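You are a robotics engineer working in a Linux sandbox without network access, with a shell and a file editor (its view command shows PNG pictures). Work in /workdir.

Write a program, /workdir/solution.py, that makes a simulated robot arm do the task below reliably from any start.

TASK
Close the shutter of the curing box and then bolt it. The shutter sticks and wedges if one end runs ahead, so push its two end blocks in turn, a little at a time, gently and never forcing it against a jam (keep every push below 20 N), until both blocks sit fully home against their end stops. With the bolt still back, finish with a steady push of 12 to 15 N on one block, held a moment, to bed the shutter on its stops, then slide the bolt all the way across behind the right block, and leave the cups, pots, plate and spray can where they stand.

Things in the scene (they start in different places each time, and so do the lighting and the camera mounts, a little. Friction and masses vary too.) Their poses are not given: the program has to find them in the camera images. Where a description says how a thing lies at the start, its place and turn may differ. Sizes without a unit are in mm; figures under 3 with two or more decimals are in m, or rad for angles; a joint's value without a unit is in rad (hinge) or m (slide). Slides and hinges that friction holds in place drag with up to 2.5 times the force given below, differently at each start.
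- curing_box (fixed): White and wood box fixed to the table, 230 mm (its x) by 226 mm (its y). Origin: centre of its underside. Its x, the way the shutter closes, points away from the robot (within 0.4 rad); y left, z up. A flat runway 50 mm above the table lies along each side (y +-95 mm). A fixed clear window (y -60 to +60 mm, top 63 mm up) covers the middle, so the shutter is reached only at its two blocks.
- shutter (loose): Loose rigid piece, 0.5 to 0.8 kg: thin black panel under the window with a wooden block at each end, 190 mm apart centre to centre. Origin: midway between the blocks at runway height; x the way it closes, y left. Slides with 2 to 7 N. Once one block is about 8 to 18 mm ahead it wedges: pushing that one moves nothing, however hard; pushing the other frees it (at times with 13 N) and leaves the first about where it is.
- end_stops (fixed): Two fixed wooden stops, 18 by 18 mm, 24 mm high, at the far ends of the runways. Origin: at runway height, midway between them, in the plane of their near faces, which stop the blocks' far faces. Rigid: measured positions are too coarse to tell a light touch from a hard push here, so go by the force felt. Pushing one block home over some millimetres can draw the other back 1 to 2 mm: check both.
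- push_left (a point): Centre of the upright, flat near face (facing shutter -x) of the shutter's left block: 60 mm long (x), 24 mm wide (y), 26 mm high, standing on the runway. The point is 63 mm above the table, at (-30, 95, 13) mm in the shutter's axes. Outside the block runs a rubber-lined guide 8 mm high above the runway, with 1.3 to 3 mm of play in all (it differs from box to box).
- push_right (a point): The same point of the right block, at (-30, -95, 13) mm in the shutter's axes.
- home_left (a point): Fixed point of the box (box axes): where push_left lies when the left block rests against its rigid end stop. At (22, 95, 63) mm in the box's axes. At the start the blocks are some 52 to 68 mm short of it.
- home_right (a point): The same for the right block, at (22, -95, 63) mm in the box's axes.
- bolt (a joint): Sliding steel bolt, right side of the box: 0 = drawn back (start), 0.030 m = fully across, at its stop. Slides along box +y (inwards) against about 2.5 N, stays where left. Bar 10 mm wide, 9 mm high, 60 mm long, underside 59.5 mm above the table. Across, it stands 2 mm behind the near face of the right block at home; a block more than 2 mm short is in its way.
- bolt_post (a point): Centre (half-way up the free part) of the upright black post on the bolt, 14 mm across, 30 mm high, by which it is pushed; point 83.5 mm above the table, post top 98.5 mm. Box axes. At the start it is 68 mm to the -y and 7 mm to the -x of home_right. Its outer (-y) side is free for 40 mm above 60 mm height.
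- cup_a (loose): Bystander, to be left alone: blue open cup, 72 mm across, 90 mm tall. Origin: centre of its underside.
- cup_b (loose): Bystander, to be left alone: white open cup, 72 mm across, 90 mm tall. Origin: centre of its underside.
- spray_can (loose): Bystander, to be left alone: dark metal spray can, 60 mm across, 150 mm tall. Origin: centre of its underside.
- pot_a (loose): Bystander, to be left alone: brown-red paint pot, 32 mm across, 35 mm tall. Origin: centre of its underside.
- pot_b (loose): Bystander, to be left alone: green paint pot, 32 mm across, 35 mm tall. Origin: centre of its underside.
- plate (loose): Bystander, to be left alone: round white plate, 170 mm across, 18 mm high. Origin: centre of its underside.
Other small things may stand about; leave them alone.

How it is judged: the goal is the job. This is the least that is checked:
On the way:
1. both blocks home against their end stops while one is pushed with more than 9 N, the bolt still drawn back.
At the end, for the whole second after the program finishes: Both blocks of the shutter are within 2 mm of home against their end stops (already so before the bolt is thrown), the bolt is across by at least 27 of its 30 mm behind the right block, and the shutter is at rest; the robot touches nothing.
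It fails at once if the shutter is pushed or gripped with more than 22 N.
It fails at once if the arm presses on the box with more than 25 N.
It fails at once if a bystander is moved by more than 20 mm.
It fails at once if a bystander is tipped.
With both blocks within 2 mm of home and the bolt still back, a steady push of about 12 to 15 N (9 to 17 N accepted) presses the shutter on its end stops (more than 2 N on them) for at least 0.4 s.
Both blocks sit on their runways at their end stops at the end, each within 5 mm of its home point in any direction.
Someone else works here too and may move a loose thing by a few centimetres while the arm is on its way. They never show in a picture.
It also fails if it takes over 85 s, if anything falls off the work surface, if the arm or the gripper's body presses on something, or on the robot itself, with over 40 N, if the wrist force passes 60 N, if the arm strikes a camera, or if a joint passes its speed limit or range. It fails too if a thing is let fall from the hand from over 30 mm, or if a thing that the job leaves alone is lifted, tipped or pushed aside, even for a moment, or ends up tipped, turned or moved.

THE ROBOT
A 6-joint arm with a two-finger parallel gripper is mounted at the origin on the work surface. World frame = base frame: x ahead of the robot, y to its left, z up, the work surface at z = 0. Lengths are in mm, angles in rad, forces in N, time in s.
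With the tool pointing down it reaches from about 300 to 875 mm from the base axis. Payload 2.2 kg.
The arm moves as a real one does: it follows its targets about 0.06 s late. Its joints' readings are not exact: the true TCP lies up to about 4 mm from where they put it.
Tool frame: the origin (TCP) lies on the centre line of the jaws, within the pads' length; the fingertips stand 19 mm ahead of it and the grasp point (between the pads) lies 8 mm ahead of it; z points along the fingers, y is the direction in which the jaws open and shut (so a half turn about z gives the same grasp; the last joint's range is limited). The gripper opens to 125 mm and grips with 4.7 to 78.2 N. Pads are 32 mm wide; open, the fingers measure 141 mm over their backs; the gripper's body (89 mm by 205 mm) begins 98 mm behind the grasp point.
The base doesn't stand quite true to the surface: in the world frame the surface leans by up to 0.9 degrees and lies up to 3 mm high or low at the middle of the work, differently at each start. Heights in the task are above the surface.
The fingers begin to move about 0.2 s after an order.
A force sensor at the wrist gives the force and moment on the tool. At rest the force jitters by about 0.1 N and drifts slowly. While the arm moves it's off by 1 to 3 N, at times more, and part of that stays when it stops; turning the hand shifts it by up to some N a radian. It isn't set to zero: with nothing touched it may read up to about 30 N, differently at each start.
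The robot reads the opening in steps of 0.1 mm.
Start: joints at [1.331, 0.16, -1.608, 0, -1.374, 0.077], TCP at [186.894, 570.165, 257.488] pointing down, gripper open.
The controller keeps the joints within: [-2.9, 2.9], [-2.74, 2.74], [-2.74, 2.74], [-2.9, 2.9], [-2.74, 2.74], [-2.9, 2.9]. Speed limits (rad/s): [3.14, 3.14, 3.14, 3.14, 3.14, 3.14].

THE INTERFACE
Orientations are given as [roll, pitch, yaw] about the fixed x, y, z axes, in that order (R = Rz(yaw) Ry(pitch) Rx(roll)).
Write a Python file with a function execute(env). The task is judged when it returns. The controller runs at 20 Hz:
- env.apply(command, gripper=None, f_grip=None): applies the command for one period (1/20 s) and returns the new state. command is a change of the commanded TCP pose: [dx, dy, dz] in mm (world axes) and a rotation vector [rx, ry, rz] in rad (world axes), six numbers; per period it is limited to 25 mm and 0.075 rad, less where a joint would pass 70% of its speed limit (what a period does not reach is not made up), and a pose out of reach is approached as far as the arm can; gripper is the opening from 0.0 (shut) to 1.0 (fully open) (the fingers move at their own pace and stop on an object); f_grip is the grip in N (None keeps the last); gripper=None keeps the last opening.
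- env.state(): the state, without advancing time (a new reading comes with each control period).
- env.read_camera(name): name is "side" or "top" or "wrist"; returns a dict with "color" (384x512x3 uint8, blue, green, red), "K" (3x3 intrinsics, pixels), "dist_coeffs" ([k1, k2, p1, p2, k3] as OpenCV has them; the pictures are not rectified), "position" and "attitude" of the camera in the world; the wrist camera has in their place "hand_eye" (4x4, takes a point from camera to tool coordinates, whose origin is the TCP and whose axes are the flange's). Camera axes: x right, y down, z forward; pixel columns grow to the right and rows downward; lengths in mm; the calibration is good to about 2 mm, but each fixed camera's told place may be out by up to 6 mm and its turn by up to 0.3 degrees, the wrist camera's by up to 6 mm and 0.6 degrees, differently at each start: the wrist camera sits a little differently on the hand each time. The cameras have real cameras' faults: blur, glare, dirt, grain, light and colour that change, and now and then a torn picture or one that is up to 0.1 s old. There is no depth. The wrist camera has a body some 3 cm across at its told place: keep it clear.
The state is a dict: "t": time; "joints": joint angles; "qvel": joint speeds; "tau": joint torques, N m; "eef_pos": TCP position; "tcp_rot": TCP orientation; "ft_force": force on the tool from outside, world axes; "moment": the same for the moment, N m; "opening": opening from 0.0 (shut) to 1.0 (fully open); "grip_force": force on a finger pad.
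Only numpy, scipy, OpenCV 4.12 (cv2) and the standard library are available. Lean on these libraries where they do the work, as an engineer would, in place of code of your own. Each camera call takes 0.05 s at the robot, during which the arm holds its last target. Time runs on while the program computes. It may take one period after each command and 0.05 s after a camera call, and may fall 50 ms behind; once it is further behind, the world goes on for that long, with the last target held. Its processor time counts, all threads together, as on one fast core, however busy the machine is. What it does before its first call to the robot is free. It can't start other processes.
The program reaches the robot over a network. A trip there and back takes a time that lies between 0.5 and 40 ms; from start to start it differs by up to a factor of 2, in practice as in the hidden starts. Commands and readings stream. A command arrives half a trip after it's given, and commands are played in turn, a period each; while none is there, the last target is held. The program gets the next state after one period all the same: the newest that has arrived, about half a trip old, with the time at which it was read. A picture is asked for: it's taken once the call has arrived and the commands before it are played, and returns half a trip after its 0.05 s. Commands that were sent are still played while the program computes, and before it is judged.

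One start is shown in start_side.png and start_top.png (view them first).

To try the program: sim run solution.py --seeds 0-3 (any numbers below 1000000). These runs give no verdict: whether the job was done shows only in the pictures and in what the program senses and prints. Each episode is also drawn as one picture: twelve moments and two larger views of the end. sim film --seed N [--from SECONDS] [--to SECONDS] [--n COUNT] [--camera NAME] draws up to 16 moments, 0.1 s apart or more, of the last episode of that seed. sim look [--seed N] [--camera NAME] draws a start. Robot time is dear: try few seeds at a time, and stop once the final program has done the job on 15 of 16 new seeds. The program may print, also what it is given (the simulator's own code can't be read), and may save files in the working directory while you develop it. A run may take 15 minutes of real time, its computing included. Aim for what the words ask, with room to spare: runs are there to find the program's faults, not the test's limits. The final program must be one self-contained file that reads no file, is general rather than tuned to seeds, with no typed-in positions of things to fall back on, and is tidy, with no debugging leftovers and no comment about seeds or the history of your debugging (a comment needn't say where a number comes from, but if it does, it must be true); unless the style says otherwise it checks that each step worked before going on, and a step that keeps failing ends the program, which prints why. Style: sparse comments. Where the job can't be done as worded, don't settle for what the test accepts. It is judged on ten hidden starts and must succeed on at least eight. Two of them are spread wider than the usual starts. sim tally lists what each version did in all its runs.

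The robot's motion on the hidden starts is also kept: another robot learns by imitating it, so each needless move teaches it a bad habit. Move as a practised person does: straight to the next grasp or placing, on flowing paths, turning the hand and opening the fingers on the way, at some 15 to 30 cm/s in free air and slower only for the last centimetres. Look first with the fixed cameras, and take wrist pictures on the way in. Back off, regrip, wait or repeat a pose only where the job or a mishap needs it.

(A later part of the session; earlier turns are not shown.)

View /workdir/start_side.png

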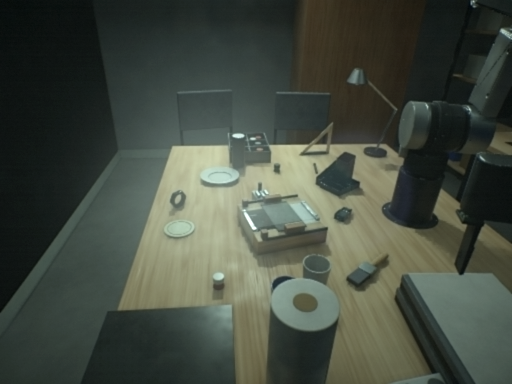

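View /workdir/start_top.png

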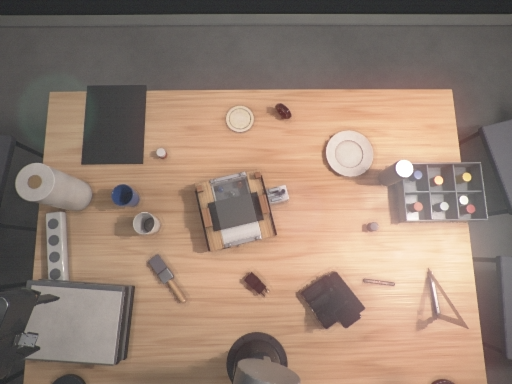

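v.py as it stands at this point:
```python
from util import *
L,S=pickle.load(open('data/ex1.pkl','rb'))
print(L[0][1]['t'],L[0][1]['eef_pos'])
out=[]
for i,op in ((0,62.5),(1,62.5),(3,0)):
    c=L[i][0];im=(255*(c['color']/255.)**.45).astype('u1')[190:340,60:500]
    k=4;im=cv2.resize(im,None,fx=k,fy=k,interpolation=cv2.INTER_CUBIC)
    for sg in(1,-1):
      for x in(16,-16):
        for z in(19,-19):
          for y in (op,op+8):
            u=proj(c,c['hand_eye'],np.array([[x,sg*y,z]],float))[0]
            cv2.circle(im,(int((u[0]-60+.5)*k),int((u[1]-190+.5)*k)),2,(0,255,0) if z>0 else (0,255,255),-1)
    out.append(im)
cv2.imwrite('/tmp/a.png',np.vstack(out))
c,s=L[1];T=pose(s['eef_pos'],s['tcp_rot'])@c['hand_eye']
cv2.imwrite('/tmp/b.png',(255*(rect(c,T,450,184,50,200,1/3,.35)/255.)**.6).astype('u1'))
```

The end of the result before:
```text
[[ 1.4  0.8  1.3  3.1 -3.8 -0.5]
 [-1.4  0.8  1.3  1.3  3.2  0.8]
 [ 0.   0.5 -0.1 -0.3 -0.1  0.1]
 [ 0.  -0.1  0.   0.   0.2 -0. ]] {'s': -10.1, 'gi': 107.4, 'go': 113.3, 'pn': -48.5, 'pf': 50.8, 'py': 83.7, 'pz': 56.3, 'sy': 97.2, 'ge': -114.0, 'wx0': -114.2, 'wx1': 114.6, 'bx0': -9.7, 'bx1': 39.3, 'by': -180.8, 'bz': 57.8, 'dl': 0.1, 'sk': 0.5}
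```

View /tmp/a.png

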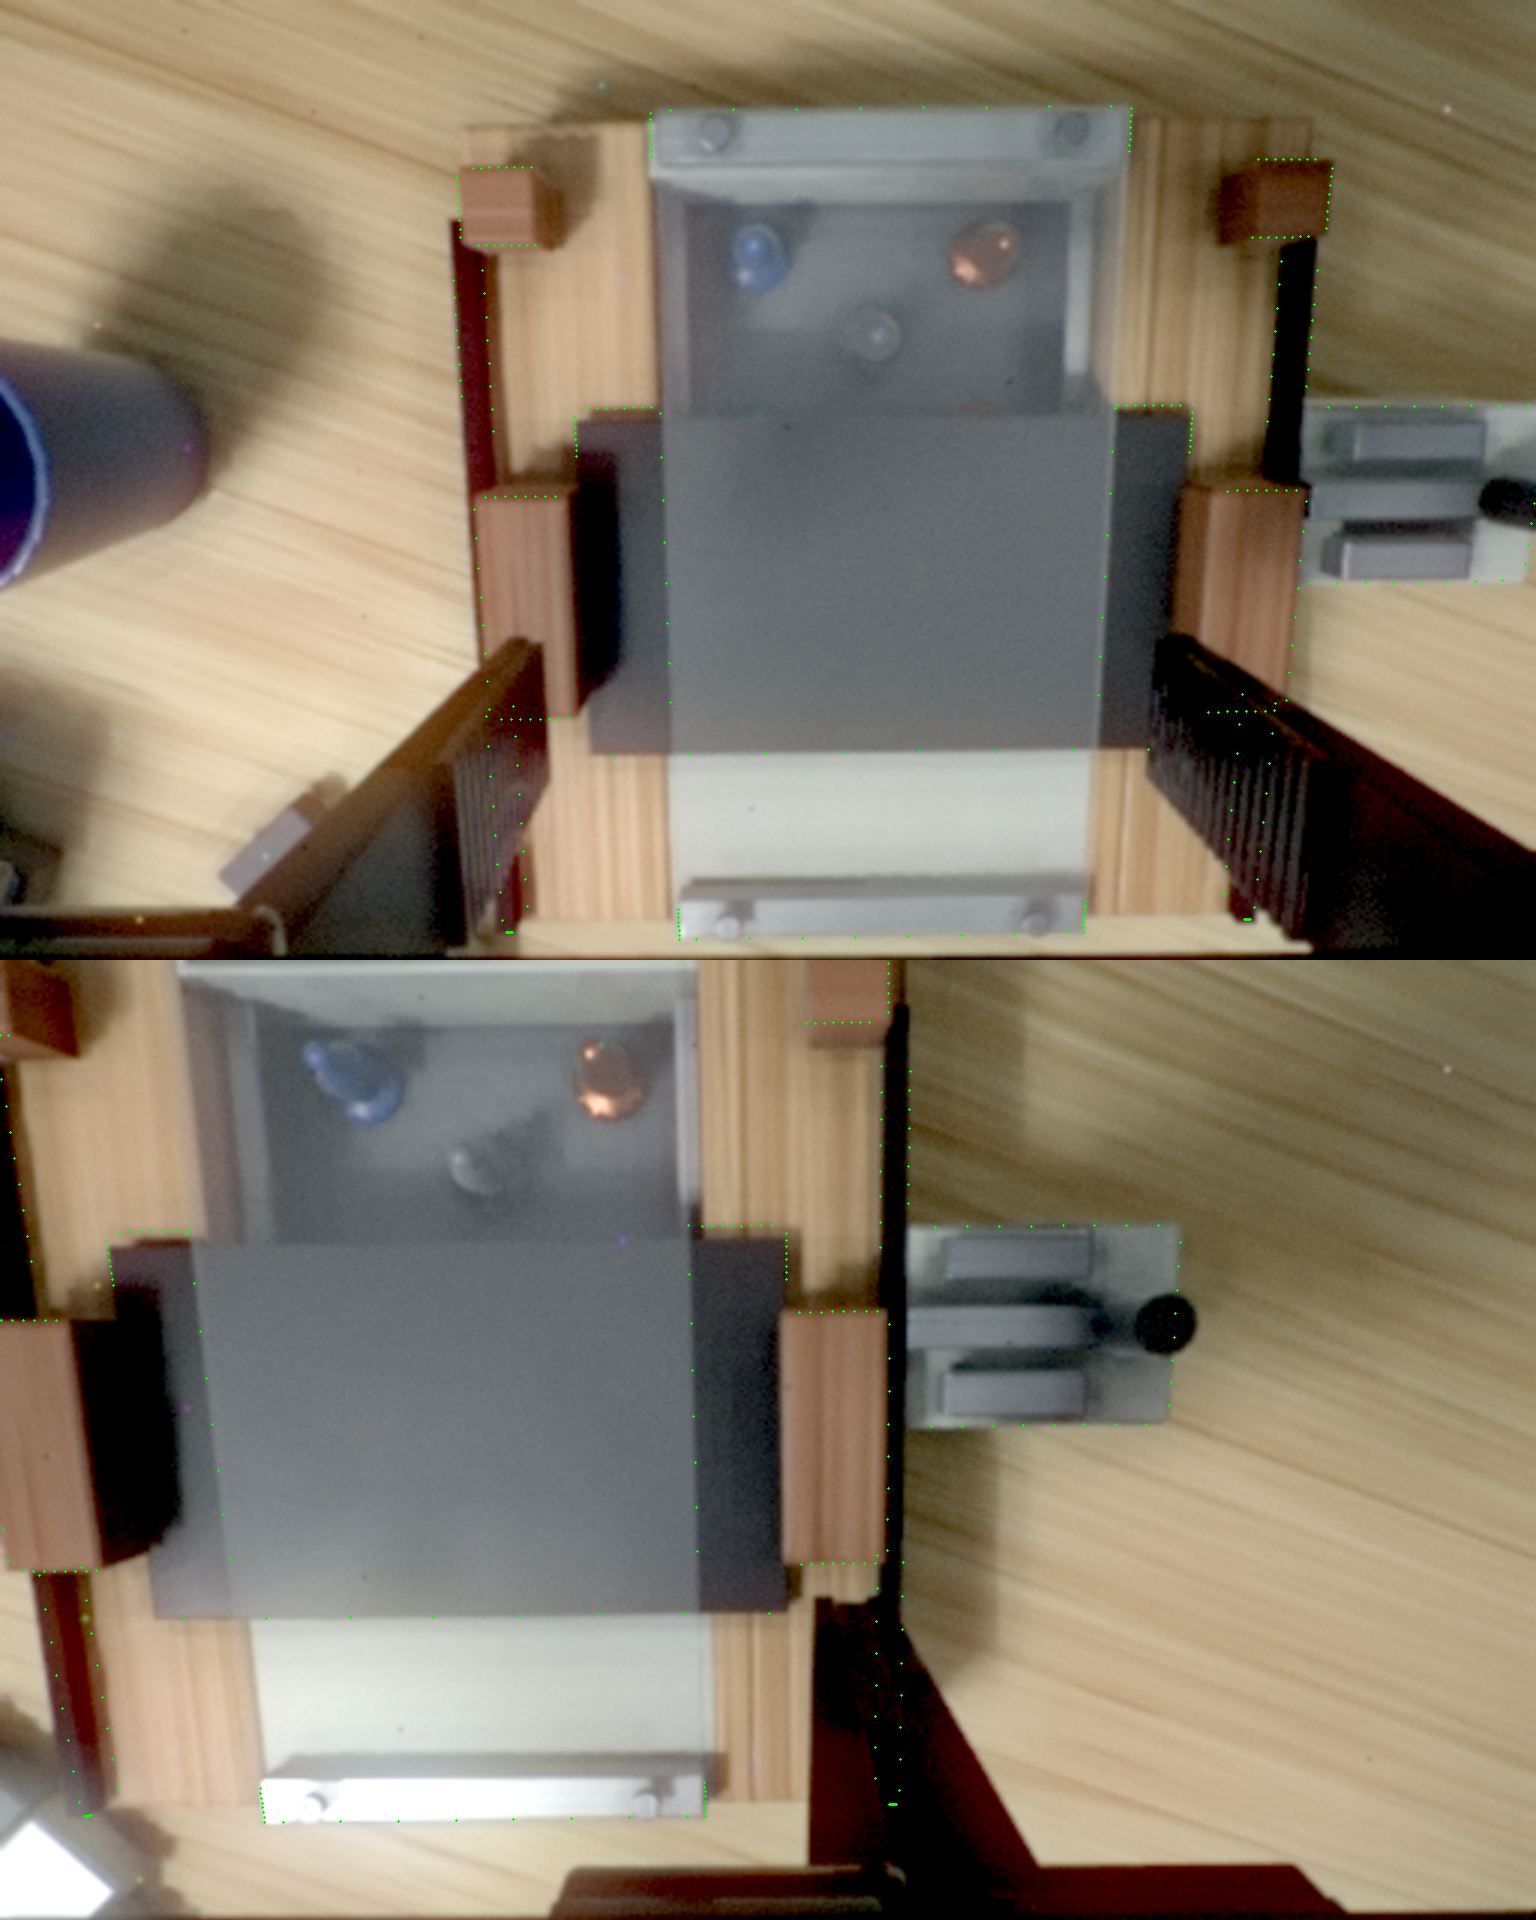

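```bash
cd /workdir; cat > vis.py <<'E'
"""Close the curing box's shutter by pushing its two blocks in turn, bed it on its stops, throw the bolt."""
import cv2
import numpy as np
from scipy.interpolate import BSpline
from scipy.optimize import least_squares
from scipy.spatial.transform import Rotation

cv2.setNumThreads(1)

DT = 0.05
LEFT, RIGHT = 1, -1

# Box axes, mm
HOME_X = 22.0
SHUTTER_START_X = -8.0
POST_X, POST_Y, POST_RADIUS, BOLT_TRAVEL = 15.0, -163.0, 7.0, 30.0

# Shut fingers in tool axes, mm
TIP_Z, TIP_HALF_X, TIP_HALF_Y = 19.0, 16.0, 8.0


class Failure(Exception):
    pass


def pose(position, rpy=(0, 0, 0)):
    T = np.eye(4)
    T[:3, :3] = Rotation.from_euler("xyz", rpy).as_matrix()
    T[:3, 3] = position
    return T


def transform(T, points):
    return np.asarray(points, float) @ T[:3, :3].T + T[:3, 3]


def yaw_of(T):
    return np.arctan2(T[1, 0], T[0, 0])


# ---------------------------------------------------------------- vision

def project(shot, to_camera, points):
    pixels = cv2.projectPoints(transform(to_camera, points).reshape(-1, 3), np.zeros(3), np.zeros(3),
                               np.asarray(shot["K"], float), np.asarray(shot["dist_coeffs"], float))[0]
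    return pixels.reshape(points.shape[:-1] + (2,))


def plan_view(shot, to_camera, half_x, half_y, step):
    """The picture laid on the plane of the box's top: rows run along x, columns along y."""
    K = np.asarray(shot["K"], float)
    plane = to_camera[:3] @ [[0, step, -half_x], [step, 0, -half_y], [0, 0, 56], [0, 0, 1]]
    size = (int(2 * half_y / step) + 1, int(2 * half_x / step) + 1)
    maps = cv2.initUndistortRectifyMap(K, np.asarray(shot["dist_coeffs"], float), np.linalg.inv(plane),
                                       np.eye(3), size, cv2.CV_32FC1)
    return cv2.remap(shot["color"], *maps, cv2.INTER_LINEAR, borderMode=cv2.BORDER_REPLICATE)


def contrast(image, step):
    """Local contrast of brightness and of warmth, evened out against glare and shade."""
    b, g, r = cv2.split(cv2.GaussianBlur(image.astype(np.float32), (0, 0), 2 / step))
    layers = []
    for layer, floor in ((np.log(b + g + r + 60), 0.08), (0.5 * (r - b) / (r + b + 40), 0.04)):
        detail = layer - cv2.GaussianBlur(layer, (0, 0), 12 / step)
        layers.append(detail / (np.sqrt(cv2.GaussianBlur(detail ** 2, (0, 0), 12 / step)) + floor))
    return cv2.merge(layers)


def box_template(shutter_x, step):
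    wood, block, black = (120, 165, 205), (85, 110, 165), (35, 35, 35)
    s = shutter_x
    patches = [(-115, 115, -60, 60, (205, 205, 205)), (s, 98, -58, 58, (115, 115, 115)),
               (s - 48, s + 48, -83, 83, (60, 60, 60)), (s - 48, s + 48, -60, 60, (105, 105, 105)),
               (-10, 40, -181, -114, (165, 165, 165)), (8, 22, -172, -156, black)]
    for side in (LEFT, RIGHT):
        patches += [(-115, 86, 108 * side, 114 * side, black), (s - 30, s + 30, 83 * side, 107 * side, block),
                    (82, 100, 88 * side, 106 * side, block)]
    half = 204
    image = np.full((2 * half + 1, 2 * half + 1, 3), wood, np.uint8)
    for x0, x1, y0, y1, colour in patches:
        cv2.rectangle(image, (half + y0, half + int(x0)), (half + y1, half + int(x1)), colour, -1)
    image = cv2.blur(image, (step, step))[::step, ::step]
    return contrast(image, step)


def match_box(shot, camera, frame, reach, yaws, templates, step):
    """Best placing of the templates {shutter x: image} within reach (x, y) of frame's origin."""
    margin_x, margin_y = 132 // step, 168 // step
    half_x, half_y = reach[0] + margin_x * step, reach[1] + margin_y * step
    view = contrast(plan_view(shot, np.linalg.inv(camera) @ frame, half_x, half_y, step), step)
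    best = (-1.0, None, None)
    for shutter_x, template in templates.items():
        c = len(template) // 2
        for yaw in yaws:
            turned = cv2.warpAffine(template, cv2.getRotationMatrix2D((c, c), np.degrees(yaw), 1), template.shape[:2])
            turned = turned[c - margin_x:c + margin_x + 1, c - margin_y:c + margin_y + 1]
            _, score, _, (col, row) = cv2.minMaxLoc(cv2.matchTemplate(view, turned, cv2.TM_CCORR_NORMED))
            if score > best[0]:
                offset = [row * step - reach[0], col * step - reach[1], 0]
                best = (score, frame @ pose(offset, (0, 0, yaw)), shutter_x)
    return best


def edge_points(edges, spacing):
    """Edges (start, end, a vector to the darker side) as sample points, directions and darker sides."""
    points, along, darker = [], [], []
    for start, end, dark in edges:
        span = np.subtract(end, start)
        length = np.linalg.norm(span)
        n = max(2, int(round(length / spacing)))
        points += list(np.linspace(start, end, n))
        along += [span / length] * n
        darker += [dark] * n
    return np.array(points, float), np.array(along), np.array(darker, float)


def find_edges(image, pixels, normals, signed, reach):
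    """Offset along each normal of the strongest edge nearby, and whether there is one."""
    offsets = np.arange(-reach - 1, reach + 1.01, 0.25)
    tangents = normals[:, ::-1] * [1, -1]
    grid = pixels[:, None] + normals[:, None] * offsets[:, None]
    profile = sum(cv2.remap(image, (grid + k * tangents[:, None]).astype(np.float32), None, cv2.INTER_CUBIC)
                  for k in (-1.5, 0, 1.5)) / 3
    drop = profile[:, :-6] - profile[:, 6:]
    offsets = offsets[3:-3]
    strength = np.linalg.norm(drop, axis=2) * (~signed[:, None] | (drop.sum(2) > 0))
    peak = (strength * np.exp(-0.4 * (offsets / reach) ** 2)).argmax(1)
    inner = np.clip(peak, 2, len(offsets) - 3)
    before, at, after = (strength[np.arange(len(peak)), inner + k] for k in (-2, 0, 2))
    shift = np.clip(0.25 * (after - before) / np.maximum(2 * at - before - after, 1e-6), -0.5, 0.5)
    return offsets[inner] + shift, (peak == inner) & (at > 4)


def fit_edges(shots, place, along, darker, spread, reaches, visible=None):
    """Fit place(params) -> (to_camera, points) to the pictures' edges. Returns params and which points agree."""
    images = [cv2.GaussianBlur(shot["color"].astype(np.float32), (0, 0), 0.7) for shot in shots]
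    signed = darker.any(1)
    params = np.zeros(len(spread))
    for reach in reaches:
        to_camera, points = place(params)
        pixels, ahead, aside = project(shots[0], to_camera, np.stack([points, points + along, points + darker]))
        normals = (ahead - pixels)[:, ::-1] * [1, -1]
        normals /= np.linalg.norm(normals, axis=1)[:, None]
        normals[((aside - pixels) * normals).sum(1) < 0] *= -1
        offsets, found = map(np.array, zip(*(find_edges(image, pixels, normals, signed, reach) for image in images)))
        if visible is not None:
            found &= visible(pixels)

        def moved(p):
            return ((project(shots[0], *place(p)) - pixels) * normals).sum(1)

        slope = np.stack([moved(params + 0.1 * d) / 0.1 for d in np.diag(spread)], 1)
        rows = np.vstack([slope[np.nonzero(found)[1]], 0.5 * np.eye(len(spread))])
        wanted = np.r_[offsets[found], -0.5 * params / spread]
        change = least_squares(lambda x: rows @ x - wanted, np.zeros(len(spread)), lambda x: rows.copy(),
                               loss="cauchy", f_scale=reach / 4, max_nfev=12).x
        params = params + change * spread
    return params, (found & (np.abs(slope @ change - offsets) < 1)).any(0)


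def finger_edges():
    edges = []
    for k in (LEFT, RIGHT):
        edges += [((-13, 62.5 * k, 19), (13, 62.5 * k, 19), (0, k, 0)),
                  ((-15, 62.5 * k, 16), (-15, 62.5 * k, -20), (0, k, 0)),
                  ((16, 70.7 * k, 16), (16, 73.0 * k, -20), (0, -k, 0))]
    return edge_points(edges, 2.5)


def true_hand_eye(shots):
    """Correct the wrist camera's mounting by where the open fingers show in its pictures."""
    told = np.asarray(shots[0]["hand_eye"], float)
    points, along, darker = finger_edges()

    def place(p):
        return np.linalg.inv(told @ pose(p[:3], p[3:])), points

    params, agree = fit_edges(shots, place, along, darker, np.array([4, 4, 4, .005, .005, .005]), (14, 7, 3, 2))
    return told @ pose(params[:3], params[3:]), agree.mean()


def box_edges():
    """Edges of the fixed box in its own axes, and of the shutter about its middle."""
    either = (0, 0, 0)
    fixed = [((x, -55, 63), (x, 55, 63), either) for x in (-114.5, 114.5)]
    fixed += [((x, -120, 58), (x, -176, 58), either) for x in (-9.7, 39.5)]
    shutter = [((-48, -80, 56), (-48, 80, 56), (1, 0, 0))]
    for k in (LEFT, RIGHT):
        for x0, x1 in ((-110, -55), (40, 78)):
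            fixed += [((x0, 107.7 * k, 50), (x1, 107.7 * k, 50), (0, k, 0)),
                      ((x0, 113.6 * k, 58), (x1, 113.6 * k, 58), (0, -k, 0))]
        fixed += [((x, 60 * k, 63), (x + 9, 60 * k, 63), either) for x in (-113, 104)]
        fixed += [((100, 90 * k, 74), (100, 104 * k, 74), (-1, 0, 0))]
        shutter += [((-40, 60 * k, 63), (40, 60 * k, 63), (0, k, 0)),
                    ((-30, 86 * k, 76), (-30, 104 * k, 76), (1, 0, 0)),
                    ((-45, 83 * k, 56), (-36, 83 * k, 56), (0, -k, 0)),
                    ((36, 83 * k, 56), (45, 83 * k, 56), (0, -k, 0))]
    return edge_points(fixed, 5), edge_points(shutter, 5)


def clear_of_hand(pixels):
    u, v = pixels.T
    return (v > 3) & (v < 305) & (u > 3) & (u < 508) & ((v < 200) | ((u > 197) & (u < 372)))


def fit_box(shot, camera, box, shutter_x):
    """Box pose, the x of each block's near face, and the share of the model's edges found."""
    fixed, shutter = box_edges()
    points, along, darker = (np.vstack(pair) for pair in zip(fixed, shutter))
    slides = np.arange(len(points)) >= len(fixed[0])
    to_camera = np.linalg.inv(camera) @ box

    def place(p):
        moved = points.copy()
        moved[slides, 0] += shutter_x + p[6] + p[7] * points[slides, 1] / 95
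        return to_camera @ pose(p[:3], p[3:6]), moved

    spread = np.array([5, 5, 6, .01, .01, .03, 5, 4])
    p, agree = fit_edges([shot], place, along, darker, spread, (7, 5, 3, 2, 2), clear_of_hand)
    seen = clear_of_hand(project(shot, *place(p)))
    faces = {side: shutter_x + p[6] + side * p[7] - 30 for side in (LEFT, RIGHT)}
    return box @ pose(p[:3], p[3:6]), faces, min(agree[seen & slides].mean(), agree[seen & ~slides].mean())
E
cat > t1.py <<'E'
from vis import *
import pickle,time
np.set_printoptions(precision=2,suppress=True)
d=pickle.load(open('data/g_1.pkl','rb'));c=d['top'][0]
T={-8:box_template(-8,4)}
for i in range(1,13):
    c=dict(c);c['color']=cv2.imread(f'pics/look_{i}.png');t=time.time()
    sc,B,_=match_box(c,pose(c['position'],c['attitude']),pose([540,0,0]),(260,400),np.arange(-.72,.73,.06),T,4)
    print(i,round(sc,2),B[:3,3],round(yaw_of(B),2),project(c,np.linalg.inv(pose(c['position'],c['attitude']))@B,np.array([[0,0,56.]])),time.time()-t)
L,S=pickle.load(open('data/ex1.pkl','rb'))
t=time.time();H,q=true_hand_eye([L[0][0],L[1][0]]);print(np.linalg.inv(L[0][0]['hand_eye'])@H,q,time.time()-t)
T={s:box_template(s,3) for s in range(-44,40,6)}
for i in(1,2):
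    c,s=L[i];C=pose(s['eef_pos'],s['tcp_rot'])@H;t=time.time()
    sc,B,sx=match_box(c,C,pose([460,170,0],(0,0,.33)),(30,30),(-.04,0,.04),T,3);print(sc,B[:3,3],yaw_of(B),sx,time.time()-t)
    B,f,q=fit_box(c,C,B,sx);print(B[:3,3],Rotation.from_matrix(B[:3,:3]).as_euler('xyz')*100,f,q,time.time()-t)
c=L[0][0];im=cv2.resize((255*(c['color']/255.)**.45).astype('u1')[190:340,60:500],None,fx=4,fy=4,interpolation=cv2.INTER_CUBIC)
for u in project(c,np.linalg.inv(H),finger_edges()[0]): cv2.circle(im,(int((u[0]-60+.5)*4),int((u[1]-190+.5)*4)),2,(0,255,0),-1)
cv2.imwrite('/tmp/a.png',im)
E
python3 t1.py
```

View /tmp/a.png

```text
1 0.69 [452. 188.   0.] 0.36 [[202.07 228.58]] 0.1609194278717041
2 0.66 [508.  92.   0.] -0.24 [[230.17 210.88]] 0.14286017417907715
3 0.68 [504. -44.   0.] 0.0 [[270.45 210.38]] 0.14726901054382324
4 0.65 [496. -32.   0.] -0.48 [[267.02 212.87]] 0.1469557285308838
5 0.63 [544. 196.   0.] -0.18 [[199.36 201.67]] 0.15543913841247559
6 0.63 [468.  80.   0.] -0.12 [[234.08 222.52]] 0.1749248504638672
7 0.58 [572. 176.   0.] -0.36 [[205.1  193.36]] 0.1632702350616455
8 0.59 [516.  76.   0.] 0.18 [[234.82 208.35]] 0.15304875373840332
9 0.63 [ 588. -104.    0.] 0.24 [[286.74 185.35]] 0.15431785583496094
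10 0.68 [ 608. -108.    0.] -0.36 [[287.55 179.62]] 0.1483008861541748
11 0.69 [576.  40.   0.] -0.48 [[244.81 190.55]] 0.14779353141784668
12 0.6 [540. 132.   0.] -0.3 [[218.15 202.05]] 0.15337347984313965
[[ 1.   -0.01  0.    3.22]
 [ 0.01  1.    0.   -4.59]
 [-0.   -0.    1.    2.35]
 [ 0.    0.    0.    1.  ]] 0.7105263157894737 0.04165220260620117
0.5140657424926758 [451.41 176.57   0.  ] 0.37000000000000005 -8 0.10255718231201172
[452.16 175.83   0.69] [ 1.44  1.68 36.01] {1: np.float64(-39.381887404756306), -1: np.float64(-41.34364832702059)} 0.8303571428571429 0.17060232162475586
0.44446417689323425 [451.41 176.57   0.  ] 0.37000000000000005 -8 0.12442731857299805
[453.14 176.85   1.61] [ 2.12  2.57 35.66] {1: np.float64(-39.29119906421124), -1: np.float64(-40.9213887890193)} 0.8850574712643678 0.1924910545349121
```

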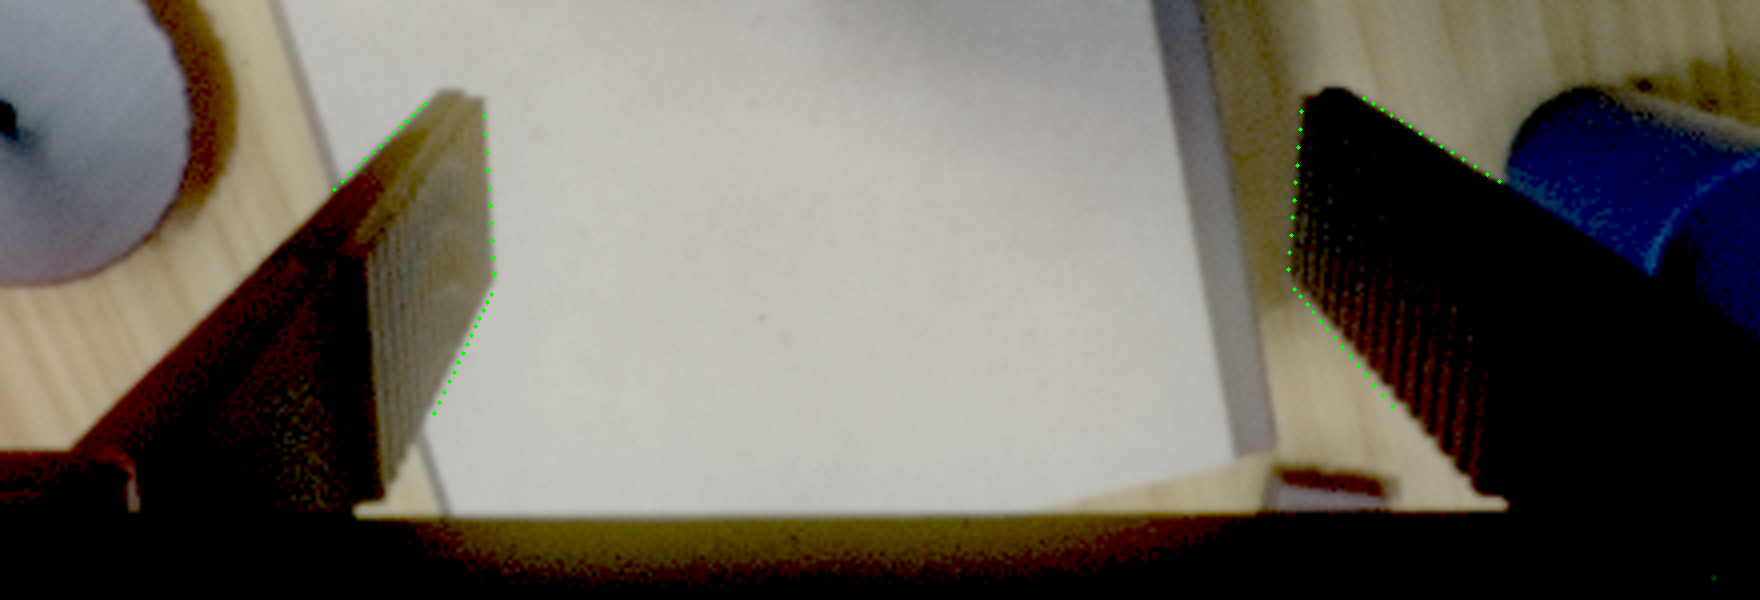

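```bash
cd /workdir; sed -i 's/((-15, 62.5 \* k, 16), (-15, 62.5 \* k, -20)/((-14.3, 62.5 * k, 16), (-14.3, 62.5 * k, -20)/' vis.py; cat > ex2.py <<'E'
import sys;sys.path.insert(0,'/workdir')
from vis import *
import pickle,time
np.set_printoptions(precision=2,suppress=True)
def execute(env):
    T4={-8:box_template(-8,4)};T3={s:box_template(s,3) for s in range(-44,40,6)}
    S=[];top=env.read_camera('top');w0=env.read_camera('wrist')
    sc,B,_=match_box(top,pose(top['position'],top['attitude']),pose([540,0,0]),(260,400),np.arange(-.72,.73,.06),T4,4)
    s=env.state();p=np.array(s['eef_pos']);R=Rotation.from_euler('xyz',s['tcp_rot']);tag='';Bi=np.linalg.inv(B)
    def step(q,rv=np.zeros(3),g=None):
        nonlocal p
        s=env.apply(np.r_[q-p,rv],gripper=g);p=np.array(q);S.append((tag,s['t'],transform(Bi,p)-[0,0,19],transform(Bi,s['eef_pos'])-[0,0,19],Bi[:3,:3]@s['ft_force'],s['moment']));return S[-1]
    def W(q): return transform(B,np.add(q,[0,0,19]))
    def go(q,n,g=None,wait=0):
        nonlocal R
        R1=Rotation.from_euler('xyz',[np.pi,0,yaw_of(B)]);rv=(R1*R.inv()).as_rotvec();p0=p.copy();d=W(q)-p
        u=np.linspace(0,1,n+1);u=u**3*(10-15*u+6*u*u)
        for a,b in zip(u,u[1:]): step(p0+d*b,rv*(b-a),g)
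        R=R1
        for k in range(wait): step(p)
    go([-60,0,210],45,wait=5)
    w1=env.read_camera('wrist');s=env.state();p=np.array(s['eef_pos']);R=Rotation.from_euler('xyz',s['tcp_rot'])
    H,q=true_hand_eye([w0,w1]);C=pose(s['eef_pos'],s['tcp_rot'])@H
    sc,B1,sx=match_box(w1,C,B,(30,30),(-.04,0,.04),T3,3);B,f,q2=fit_box(w1,C,B1,sx);Bi=np.linalg.inv(B)
    print(q,sc,q2,f,B[:3,3],Rotation.from_matrix(B[:3,:3]).as_euler('xyz')*100)
    def push(d,v,F,mx):
        f0=np.mean([x[4] for x in S[-3:]],0);d=np.array(d,float);q=S[-1][2].copy()
        for i in range(int(mx/v/DT)):
            q=q+d*v*DT;r=step(W(q))
            if -(r[4]-f0)@d>F:break
        for k in range(6): r=step(p)
        return r[3]
    go([-75,-94,90],25,0.);go([-75,-94,58],10,wait=4);tag='touch';print('z',push([0,0,-1],5,3,14));tag=''
    x={k:f[k]-16 for k in f}
    go([x[-1]-5,-94,63],12,wait=4)
    for i,(k,v) in enumerate(((-1,6),(1,10),(-1,10),(1,15))):
        tag=f'p{i}';r=push([1,0,0],v,10,40);tag='';print(k,r);x[k]=r[0]
        go([r[0]-6,94*k,63],6,wait=2);xx=min(x.values())-8
        go([xx,94*k,85],8);go([xx,-94*k,85],20);go([x[-k]-6,-94*k,63],8,wait=4)
    pickle.dump((S,top,w0,w1,s),open(f'data/ex2_{time.time():.0f}.pkl','wb'))
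E
sim run ex2.py --seeds 2; python3 -c "import matplotlib" ; cat > p2.py <<'E'
import pickle,glob,numpy as np
np.set_printoptions(precision=2,suppress=True)
S=pickle.load(open(sorted(glob.glob('data/ex2_*'))[-1],'rb'))[0]
for i,s in enumerate(S):
    if s[0] and s[0]!=S[i-1][0]: f0=np.mean([x[4] for x in S[i-3:i]],0);print(s[0],f0)
    if s[0]: k=2 if s[0]=='touch' else 0;print('%.2f %.2f %.2f'%(s[1],s[2][k],s[3][k]),s[4]-f0)
E
python3 p2.py
```

```text
seed 2: ran (33.16 s, 0.1 s of it while the program computed)
  peaks (forces smoothed over 0.04 s; joint_speed as a share of its limit): {'wrist_N': 15.0, 'joint_speed': 0.3}
  printed:
    1.0 0.6226708292961121 0.925 {1: np.float64(-37.801453658187164), -1: np.float64(-38.92479803423865)} [510.05  78.08  -0.48] [  1.9    0.16 -32.83]
    z [-74.72 -94.01  51.87]
    -1 [-39.73 -94.84  62.75]
    1 [-25.98  94.27  62.93]
    -1 [-11.91 -94.52  62.89]
    1 [ 1.95 94.35 62.91]
seed 2 drawn, picture: /workdir/pics/film_3_2.png
1 run
touch [  1.22  -4.16 -14.26]
4.83 57.75 57.06 [-0.6   0.24 -0.82]
4.88 57.50 57.48 [ 0.41 -0.13  0.16]
4.92 57.25 57.40 [-0.46 -0.17 -0.08]
4.97 57.00 57.13 [-0.89 -0.5  -0.84]
5.03 56.75 57.29 [-0.35 -0.32 -0.54]
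5.08 56.50 57.45 [-0.11  0.18 -0.18]
5.12 56.25 57.22 [-0.2  -0.3  -0.31]
5.17 56.00 56.91 [-0.71 -0.06 -0.57]
5.22 55.75 56.72 [-0.54 -0.07 -0.47]
5.28 55.50 56.48 [-0.28 -0.14 -0.04]
5.33 55.25 56.16 [-0.33 -0.03 -0.3 ]
5.38 55.00 55.91 [-0.67  0.21 -0.42]
5.42 54.75 55.72 [-0.59  0.07 -0.18]
5.47 54.50 55.50 [-0.29 -0.08 -0.21]
5.53 54.25 55.24 [-0.77 -0.21 -0.19]
5.58 54.00 54.87 [-0.76  0.08 -0.09]
5.62 53.75 54.45 [-0.52 -0.09 -0.23]
5.67 53.50 54.09 [-0.51 -0.18 -0.3 ]
5.72 53.25 53.79 [-0.29 -0.06  0.  ]
5.78 53.00 53.52 [-0.33 -0.25 -0.12]
5.83 52.75 53.24 [-0.32 -0.06 -0.06]
5.88 52.50 52.98 [-0.37 -0.15 -0.05]
5.92 52.25 52.71 [-0.82 -0.46  0.1 ]
5.97 52.00 52.45 [-0.53 -0.   -0.15]
6.03 51.75 52.19 [-0.41 -0.05  0.03]
6.08 51.50 51.93 [-0.52 -0.08  0.85]
6.12 51.25 51.91 [-0.97 -0.25  2.5 ]
6.17 51.00 51.89 [-1.62 -0.2   5.89]
6.22 51.00 51.88 [-2.27 -0.46  6.56]
6.28 51.00 51.87 [-2.68 -0.47  8.58]
6.33 51.00 51.87 [-2.57 -0.58  8.49]
6.38 51.00 51.87 [-2.65 -0.43  8.58]
6.42 51.00 51.87 [-2.55 -0.72  8.46]
6.47 51.00 51.87 [-2.66 -0.57  8.53]
p0 [  0.71  -4.28 -14.49]
7.33 -59.62 -59.74 [0.02 0.13 0.08]
7.38 -59.32 -59.88 [-0.27  0.07 -0.11]
7.42 -59.02 -59.85 [-0.38 -0.16 -0.16]
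7.47 -58.72 -59.50 [-0.13 -0.23  0.05]
7.53 -58.42 -59.09 [0.23 0.3  0.26]
7.58 -58.12 -58.67 [0.21 0.13 0.06]
7.62 -57.82 -58.34 [-0.12  0.07 -0.13]
7.67 -57.52 -58.03 [ 0.19 -0.13  0.  ]
7.72 -57.22 -57.73 [ 0.08 -0.07 -0.24]
7.78 -56.92 -57.43 [-0.    0.26 -0.27]
7.83 -56.62 -57.14 [-0.23 -0.04 -0.19]
7.88 -56.32 -56.85 [-0.12 -0.22 -0.14]
7.92 -56.02 -56.54 [-0.13  0.02 -0.07]
7.97 -55.72 -56.23 [-0.04 -0.13  0.15]
8.03 -55.42 -55.95 [0.08 0.04 0.13]
8.07 -55.12 -55.67 [-0.18  0.09  0.34]
8.12 -54.82 -55.39 [0.22 0.37 0.26]
8.18 -54.52 -55.11 [ 0.06 -0.16 -0.07]
8.22 -54.22 -54.83 [-0.08 -0.12 -0.04]
8.28 -53.92 -54.54 [ 0.   -0.16 -0.04]
8.32 -53.62 -54.26 [-0.01  0.2  -0.1 ]
8.38 -53.32 -53.98 [-0.28  0.04 -0.18]
8.43 -53.02 -53.57 [ 0.42 -0.02  0.06]
8.47 -52.72 -53.17 [ 0.55 -0.03 -0.02]
8.53 -52.42 -52.84 [ 0.46  0.17 -0.21]
8.57 -52.12 -52.67 [-0.49  0.2  -0.03]
8.62 -51.82 -52.63 [-1.33  0.27  1.42]
8.68 -51.52 -52.41 [-1.48  0.46  1.72]
8.72 -51.22 -52.10 [-1.18  0.14  1.16]
8.78 -50.92 -51.88 [-1.71 -0.13  1.84]
8.82 -50.62 -51.54 [-1.59 -0.37  1.69]
8.88 -50.32 -51.12 [-1.47 -0.5   1.53]
8.93 -50.02 -50.73 [-1.76 -0.46  1.6 ]
8.97 -49.72 -50.38 [-1.46 -0.65  1.77]
9.03 -49.42 -50.01 [-1.84 -0.77  1.52]
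9.07 -49.12 -49.66 [-1.87 -0.7   1.72]
9.12 -48.82 -49.32 [-1.33 -0.7   1.43]
9.18 -48.52 -48.98 [-1.55 -0.47  1.22]
9.22 -48.22 -48.65 [-1.2  -0.54  0.78]
9.28 -47.92 -48.33 [-1.25 -0.58  1.1 ]
9.32 -47.62 -48.01 [-1.23 -0.52  1.15]
9.38 -47.32 -47.69 [-1.53 -0.56  1.18]
9.43 -47.02 -47.37 [-1.6  -0.38  1.31]
9.47 -46.72 -47.07 [-1.37 -0.39  1.05]
9.53 -46.42 -46.76 [-1.65 -0.77  0.9 ]
9.57 -46.12 -46.45 [-1.4  -0.69  0.82]
9.62 -45.82 -46.19 [-1.83 -0.76  1.37]
9.68 -45.52 -45.94 [-1.96 -0.33  1.36]
9.72 -45.22 -45.67 [-1.66 -0.96  1.05]
9.78 -44.92 -45.41 [-1.76 -0.99  1.35]
9.82 -44.62 -45.14 [-1.79 -1.1   1.47]
9.88 -44.32 -44.88 [-2.06 -1.35  1.43]
9.93 -44.02 -44.62 [-2.17 -1.59  1.56]
9.97 -43.72 -44.35 [-1.8  -1.78  1.77]
10.03 -43.42 -44.07 [-2.47 -1.46  1.76]
10.07 -43.12 -43.68 [-1.93 -2.03  1.  ]
10.12 -42.82 -43.38 [-1.93 -2.17  1.28]
10.18 -42.52 -43.07 [-1.82 -1.67  0.55]
10.22 -42.22 -42.77 [-1.84 -2.2   0.43]
10.28 -41.92 -42.54 [-2.1  -2.22  0.55]
10.32 -41.62 -42.35 [-2.36 -2.43  0.76]
10.38 -41.32 -42.16 [-3.18 -2.41  1.38]
10.43 -41.02 -41.98 [-3.48 -2.53  1.55]
10.47 -40.72 -41.80 [-3.77 -2.63  1.62]
10.53 -40.42 -41.62 [-4.31 -2.51  1.91]
10.57 -40.12 -41.44 [-4.55 -2.54  2.5 ]
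10.62 -39.82 -41.28 [-5.18 -2.51  3.14]
10.68 -39.52 -41.12 [-5.48 -2.39  3.53]
10.72 -39.22 -40.97 [-6.24 -2.21  4.29]
10.78 -38.92 -40.82 [-6.84 -2.34  4.99]
10.82 -38.62 -40.67 [-7.35 -2.53  5.5 ]
10.88 -38.32 -40.52 [-8.13 -2.75  6.2 ]
10.93 -38.02 -40.38 [-8.4  -2.72  6.94]
10.97 -37.72 -40.23 [-8.91 -2.46  7.66]
11.03 -37.42 -40.09 [-9.68 -2.47  8.26]
11.07 -37.12 -39.99 [-9.9  -2.26  8.49]
11.12 -36.82 -39.89 [-10.46  -2.18   8.92]
11.18 -36.82 -39.78 [-10.94  -2.18   8.9 ]
11.22 -36.82 -39.73 [-11.02  -2.09   9.76]
11.28 -36.82 -39.73 [-11.38  -2.07   9.91]
11.32 -36.82 -39.73 [-11.28  -2.2    9.75]
11.38 -36.82 -39.73 [-11.28  -2.15   9.63]
11.43 -36.82 -39.73 [-11.37  -2.29   9.74]
p1 [  1.11  -4.18 -14.52]
13.88 -59.30 -60.39 [-0.88 -0.66 -0.72]
13.93 -58.80 -60.07 [-0.18  0.55  0.04]
13.97 -58.30 -59.63 [-0.47  0.02  0.08]
14.03 -57.80 -59.03 [-0.5  -0.23 -0.39]
14.07 -57.30 -58.25 [-0.02 -0.05  0.26]
14.12 -56.80 -57.47 [-0.06 -0.   -0.18]
14.18 -56.30 -56.88 [-0.22  0.06  0.19]
14.22 -55.80 -56.35 [-0.38 -0.16 -0.05]
14.28 -55.30 -55.83 [-0.41 -0.08 -0.23]
14.32 -54.80 -55.29 [-0.27  0.34 -0.38]
14.38 -54.30 -54.75 [-0.1  -0.18 -0.14]
14.43 -53.80 -54.20 [-0.1  -0.08 -0.02]
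14.47 -53.30 -53.67 [-0.33 -0.11 -0.09]
14.53 -52.80 -53.16 [-0.57  0.09 -0.35]
14.57 -52.30 -52.76 [-0.52 -0.02  0.09]
14.62 -51.80 -52.32 [-0.55  0.05  0.13]
14.68 -51.30 -52.12 [-1.5   0.73  0.62]
14.72 -50.80 -52.07 [-2.71  0.73  1.48]
14.78 -50.30 -51.99 [-4.32  1.13  2.53]
14.82 -49.80 -51.92 [-5.77  1.34  3.19]
14.88 -49.30 -51.67 [-6.64  1.51  3.26]
14.93 -48.80 -50.11 [-2.4   1.84 -0.21]
14.97 -48.30 -49.34 [-1.73  0.51  0.51]
15.03 -47.80 -48.96 [-2.52  0.82  0.92]
15.07 -47.30 -48.23 [-1.69  1.24  0.5 ]
15.12 -46.80 -47.70 [-1.95  1.37  0.78]
15.18 -46.30 -47.22 [-2.44  1.55  0.3 ]
15.22 -45.80 -46.56 [-1.5   1.38  0.21]
15.28 -45.30 -46.04 [-2.09  1.09  0.38]
15.32 -44.80 -45.53 [-1.99  1.45  0.76]
15.38 -44.30 -44.99 [-2.11  1.48  0.49]
15.43 -43.80 -44.46 [-1.63  1.3   0.42]
15.47 -43.30 -43.94 [-2.03  0.82  0.8 ]
15.53 -42.80 -43.41 [-1.79  0.82  0.57]
15.57 -42.30 -42.88 [-2.06  1.13  0.52]
15.62 -41.80 -42.31 [-1.72  1.01  0.57]
15.68 -41.30 -41.76 [-1.58  1.49  0.2 ]
15.72 -40.80 -41.24 [-1.68  0.97  0.38]
15.78 -40.30 -40.72 [-1.67  1.15  0.17]
15.82 -39.80 -40.18 [-1.73  1.07  0.45]
15.88 -39.30 -39.66 [-2.06  0.92  0.31]
15.93 -38.80 -39.22 [-1.58  1.19  0.38]
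15.97 -38.30 -38.83 [-2.05  1.41  0.08]
16.02 -37.80 -38.42 [-2.15  1.54  0.25]
16.07 -37.30 -37.92 [-2.25  1.87  0.07]
16.12 -36.80 -37.45 [-2.21  1.87 -0.2 ]
16.18 -36.30 -36.98 [-2.5   1.81 -0.13]
16.23 -35.80 -36.49 [-2.23  1.66  0.18]
16.27 -35.30 -35.99 [-2.16  1.43  0.  ]
16.32 -34.80 -35.50 [-1.84  2.04  0.17]
16.38 -34.30 -35.00 [-1.95  1.78 -0.33]
16.43 -33.80 -34.50 [-1.97  2.03  0.02]
16.48 -33.30 -34.00 [-1.94  1.79 -0.35]
16.52 -32.80 -33.51 [-1.96  1.68 -0.09]
16.57 -32.30 -33.01 [-1.98  1.79 -0.01]
16.62 -31.80 -32.51 [-2.42  2.13 -0.16]
16.68 -31.30 -32.01 [-2.47  1.69 -0.09]
16.73 -30.80 -31.51 [-2.36  1.6  -0.2 ]
16.77 -30.30 -31.01 [-2.34  1.74 -0.31]
16.82 -29.80 -30.51 [-2.58  1.79  0.08]
16.88 -29.30 -29.98 [-2.31  1.6   0.12]
16.93 -28.80 -29.44 [-2.36  1.76 -0.04]
16.98 -28.30 -28.98 [-2.23  2.03 -0.14]
17.02 -27.80 -28.69 [-2.97  2.46  0.29]
17.07 -27.30 -28.39 [-3.42  2.82  0.68]
17.12 -26.80 -28.10 [-4.49  3.03  0.68]
17.18 -26.30 -27.83 [-5.43  2.91  1.53]
17.23 -25.80 -27.55 [-6.07  3.86  1.96]
17.27 -25.30 -27.31 [-6.78  3.87  2.49]
17.32 -24.80 -27.08 [-7.49  4.39  2.86]
17.38 -24.30 -26.87 [-8.35  4.58  3.5 ]
17.43 -23.80 -26.70 [-9.06  4.31  3.78]
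17.48 -23.30 -26.52 [-9.3   4.32  4.21]
17.52 -22.80 -26.34 [-10.29   4.58   4.8 ]
17.57 -22.80 -26.18 [-10.7    4.88   5.43]
17.62 -22.80 -26.01 [-11.18   4.72   6.27]
17.68 -22.80 -25.98 [-11.1    4.73   5.92]
17.73 -22.80 -25.98 [-11.23   4.63   5.91]
17.77 -22.80 -25.98 [-11.01   4.56   5.95]
17.82 -22.80 -25.98 [-11.11   4.91   5.74]
p2 [  1.11  -3.96 -14.75]
20.27 -45.23 -46.70 [-0.86 -0.36 -0.41]
20.32 -44.73 -46.13 [ 0.09 -0.44  0.64]
20.38 -44.23 -45.83 [-0.38 -0.29 -0.13]
20.43 -43.73 -45.39 [-0.76 -0.44  0.28]
20.48 -43.23 -44.55 [-0.12  0.16  0.47]
20.52 -42.73 -43.84 [-0.58 -0.17 -0.13]
20.57 -42.23 -43.29 [-0.37 -0.14 -0.2 ]
20.62 -41.73 -42.77 [-0.66 -0.21 -0.05]
20.68 -41.23 -42.24 [-0.44  0.03  0.14]
20.73 -40.73 -41.71 [-0.17  0.1  -0.  ]
20.77 -40.23 -41.19 [-0.55  0.01  0.08]
20.82 -39.73 -40.66 [-0.89 -0.27  0.46]
20.88 -39.23 -40.11 [-0.42 -0.31  0.33]
20.93 -38.73 -39.50 [-0.45 -0.09  0.39]
20.98 -38.23 -38.95 [-0.22 -0.16  0.35]
21.02 -37.73 -38.79 [-1.9   0.62  1.68]
21.07 -37.23 -38.72 [-3.41  0.82  3.21]
21.12 -36.73 -38.65 [-5.36  0.74  5.07]
21.18 -36.23 -38.58 [-7.18  1.32  6.79]
21.23 -35.73 -38.48 [-9.07  1.39  7.95]
21.27 -35.23 -36.95 [-3.24  0.03  2.64]
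21.32 -34.73 -35.85 [-1.75 -0.81  1.92]
21.38 -34.23 -35.47 [-2.61 -0.41  1.75]
21.43 -33.73 -34.78 [-1.84 -1.06  1.34]
21.48 -33.23 -34.14 [-1.82 -1.11  0.87]
21.52 -32.73 -33.65 [-1.91 -1.15  0.86]
21.57 -32.23 -33.12 [-2.03 -1.6   0.53]
21.62 -31.73 -32.59 [-1.95 -1.14  0.43]
21.68 -31.23 -32.06 [-1.7  -1.46  0.38]
21.73 -30.73 -31.52 [-1.56 -1.24  0.14]
21.77 -30.23 -30.99 [-1.67 -1.34  0.01]
21.82 -29.73 -30.45 [-1.13 -1.49 -0.2 ]
21.88 -29.23 -29.92 [-0.87 -1.51  0.08]
21.93 -28.73 -29.39 [-1.4  -1.07 -0.25]
21.98 -28.23 -28.87 [-1.18 -1.39 -0.14]
22.02 -27.73 -28.37 [-1.3  -1.51 -0.03]
22.07 -27.23 -27.85 [-1.01 -1.17 -0.46]
22.12 -26.73 -27.35 [-1.39 -0.99 -0.16]
22.18 -26.23 -26.85 [-1.17 -1.   -0.02]
22.23 -25.73 -26.35 [-1.23 -0.95 -0.35]
22.27 -25.23 -25.85 [-1.5  -1.31  0.  ]
22.32 -24.73 -25.35 [-1.36 -1.09  0.03]
22.38 -24.23 -24.90 [-1.32 -1.31 -0.24]
22.43 -23.73 -24.52 [-2.1  -1.61  0.22]
22.48 -23.23 -24.05 [-2.05 -1.81  0.53]
22.52 -22.73 -23.62 [-2.21 -2.22  0.7 ]
22.57 -22.23 -23.13 [-1.99 -2.3   0.53]
22.62 -21.73 -22.62 [-1.91 -2.22  0.42]
22.68 -21.23 -22.11 [-1.83 -2.    0.14]
22.73 -20.73 -21.61 [-2.32 -1.79  0.37]
22.77 -20.23 -21.09 [-2.19 -2.35  0.51]
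22.82 -19.73 -20.48 [-1.78 -1.68  0.08]
22.88 -19.23 -19.84 [-2.24 -1.47 -0.16]
22.93 -18.73 -19.28 [-1.91 -1.74 -0.17]
22.98 -18.23 -18.80 [-1.94 -2.04  0.2 ]
23.02 -17.73 -18.39 [-2.48 -2.25  0.86]
23.07 -17.23 -17.86 [-2.22 -2.02  0.16]
23.12 -16.73 -17.33 [-2.22 -1.91  0.68]
23.18 -16.23 -16.88 [-2.05 -1.89  0.27]
23.23 -15.73 -16.44 [-2.04 -2.2   0.89]
23.27 -15.23 -15.90 [-2.23 -2.16  0.17]
23.32 -14.73 -15.37 [-2.01 -1.77  0.1 ]
23.38 -14.23 -14.90 [-2.15 -1.83  0.56]
23.43 -13.73 -14.59 [-2.97 -2.22  1.24]
23.48 -13.23 -14.27 [-3.7  -2.22  1.97]
23.52 -12.73 -14.00 [-4.6  -2.66  3.01]
23.57 -12.23 -13.71 [-5.04 -2.55  3.87]
23.62 -11.73 -13.44 [-6.02 -2.53  4.61]
23.68 -11.23 -13.18 [-6.99 -2.36  5.82]
23.73 -10.73 -12.93 [-7.9  -2.84  6.51]
23.77 -10.23 -12.77 [-8.23 -2.32  7.41]
23.82 -9.73 -12.61 [-9.2  -2.73  7.95]
23.88 -9.23 -12.43 [-9.73 -2.63  8.65]
23.93 -8.73 -12.27 [-10.71  -2.67   9.39]
23.98 -8.73 -12.10 [-11.29  -2.51  10.26]
24.02 -8.73 -11.94 [-11.92  -2.29  10.61]
24.07 -8.73 -11.92 [-11.5   -2.3   10.81]
24.12 -8.73 -11.92 [-11.25  -2.13  10.88]
24.18 -8.73 -11.92 [-11.23  -2.19  10.68]
24.23 -8.73 -11.91 [-11.55  -2.32  10.82]
p3 [  1.17  -4.11 -14.49]
26.68 -31.23 -32.55 [-0.88 -0.71 -0.55]
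26.73 -30.48 -32.22 [-1.02 -0.3  -0.41]
26.77 -29.73 -31.60 [-0.73 -0.22  0.36]
26.82 -28.98 -30.43 [-0.38 -0.22  0.62]
26.88 -28.23 -29.37 [-0.5  -0.31 -0.05]
26.93 -27.48 -28.43 [-0.92 -0.21 -0.18]
26.98 -26.73 -27.57 [-0.79 -0.58 -0.29]
27.02 -25.98 -26.77 [-0.5  -0.24 -0.56]
27.07 -25.23 -25.95 [-0.54  0.07 -0.3 ]
27.12 -24.48 -25.25 [-0.6   0.02 -0.39]
27.18 -23.73 -24.58 [-0.41 -0.15 -0.21]
27.23 -22.98 -24.28 [-1.59  0.47  0.85]
27.27 -22.23 -24.23 [-3.66  0.53  2.04]
27.32 -21.48 -24.12 [-5.69  0.67  3.79]
27.38 -20.73 -24.01 [-7.94  0.67  4.65]
27.43 -19.98 -22.32 [-3.31  0.93  1.19]
27.48 -19.23 -20.81 [-0.74  0.53 -0.05]
27.52 -18.48 -20.32 [-2.46  0.3   1.33]
27.57 -17.73 -19.43 [-1.97  0.25  0.83]
27.62 -16.98 -18.36 [-1.51  0.7   0.32]
27.68 -16.23 -17.59 [-1.73  0.93  0.83]
27.73 -15.48 -16.74 [-2.06  1.4   0.95]
27.77 -14.73 -15.86 [-1.73  1.09  0.43]
27.82 -13.98 -15.06 [-2.27  0.96  0.43]
27.88 -13.23 -14.21 [-1.95  0.73  0.42]
27.93 -12.48 -13.37 [-1.9   1.16  0.01]
27.98 -11.73 -12.55 [-1.68  1.2   0.44]
28.02 -10.98 -11.75 [-1.57  1.04  0.19]
28.07 -10.23 -11.14 [-1.9   1.15  0.47]
28.12 -9.48 -10.62 [-2.74  1.68  0.21]
28.18 -8.73 -9.87 [-2.14  1.85 -0.2 ]
28.23 -7.98 -9.12 [-1.53  1.4   0.42]
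28.27 -7.23 -8.44 [-2.27  1.29  0.2 ]
28.32 -6.48 -7.71 [-2.49  1.41  0.23]
28.38 -5.73 -6.92 [-1.97  1.92  0.12]
28.43 -4.98 -6.17 [-1.83  1.79  0.09]
28.48 -4.23 -5.44 [-1.82  2.01 -0.19]
28.52 -3.48 -4.64 [-1.96  1.65 -0.17]
28.57 -2.73 -3.84 [-2.04  1.41 -0.05]
28.62 -1.98 -3.09 [-2.08  2.18 -0.67]
28.68 -1.23 -2.32 [-1.74  1.83 -0.04]
28.73 -0.48 -1.56 [-1.65  1.88 -0.02]
28.77 0.27 -0.94 [-2.88  2.41 -0.07]
28.82 1.02 -0.58 [-3.82  2.66  0.78]
28.88 1.77 -0.16 [-4.91  3.33  1.22]
28.93 2.52 0.23 [-6.11  3.8   1.91]
28.98 3.27 0.58 [-6.91  4.04  2.75]
29.02 4.02 0.90 [-8.2   4.15  3.33]
29.07 4.77 1.15 [-8.97  4.11  4.22]
29.12 5.52 1.40 [-10.01   4.29   4.98]
29.18 5.52 1.66 [-11.23   4.46   5.96]
29.23 5.52 1.91 [-11.62   4.23   6.99]
29.27 5.52 1.95 [-11.53   4.5    6.23]
29.32 5.52 1.95 [-11.54   4.43   6.12]
29.38 5.52 1.95 [-11.76   4.64   6.69]
29.43 5.52 1.95 [-11.42   4.42   6.49]
Traceback (most recent call last):
  File "<string>", line 1, in <module>
    import matplotlib
ModuleNotFoundError: No module named 'matplotlib'
```

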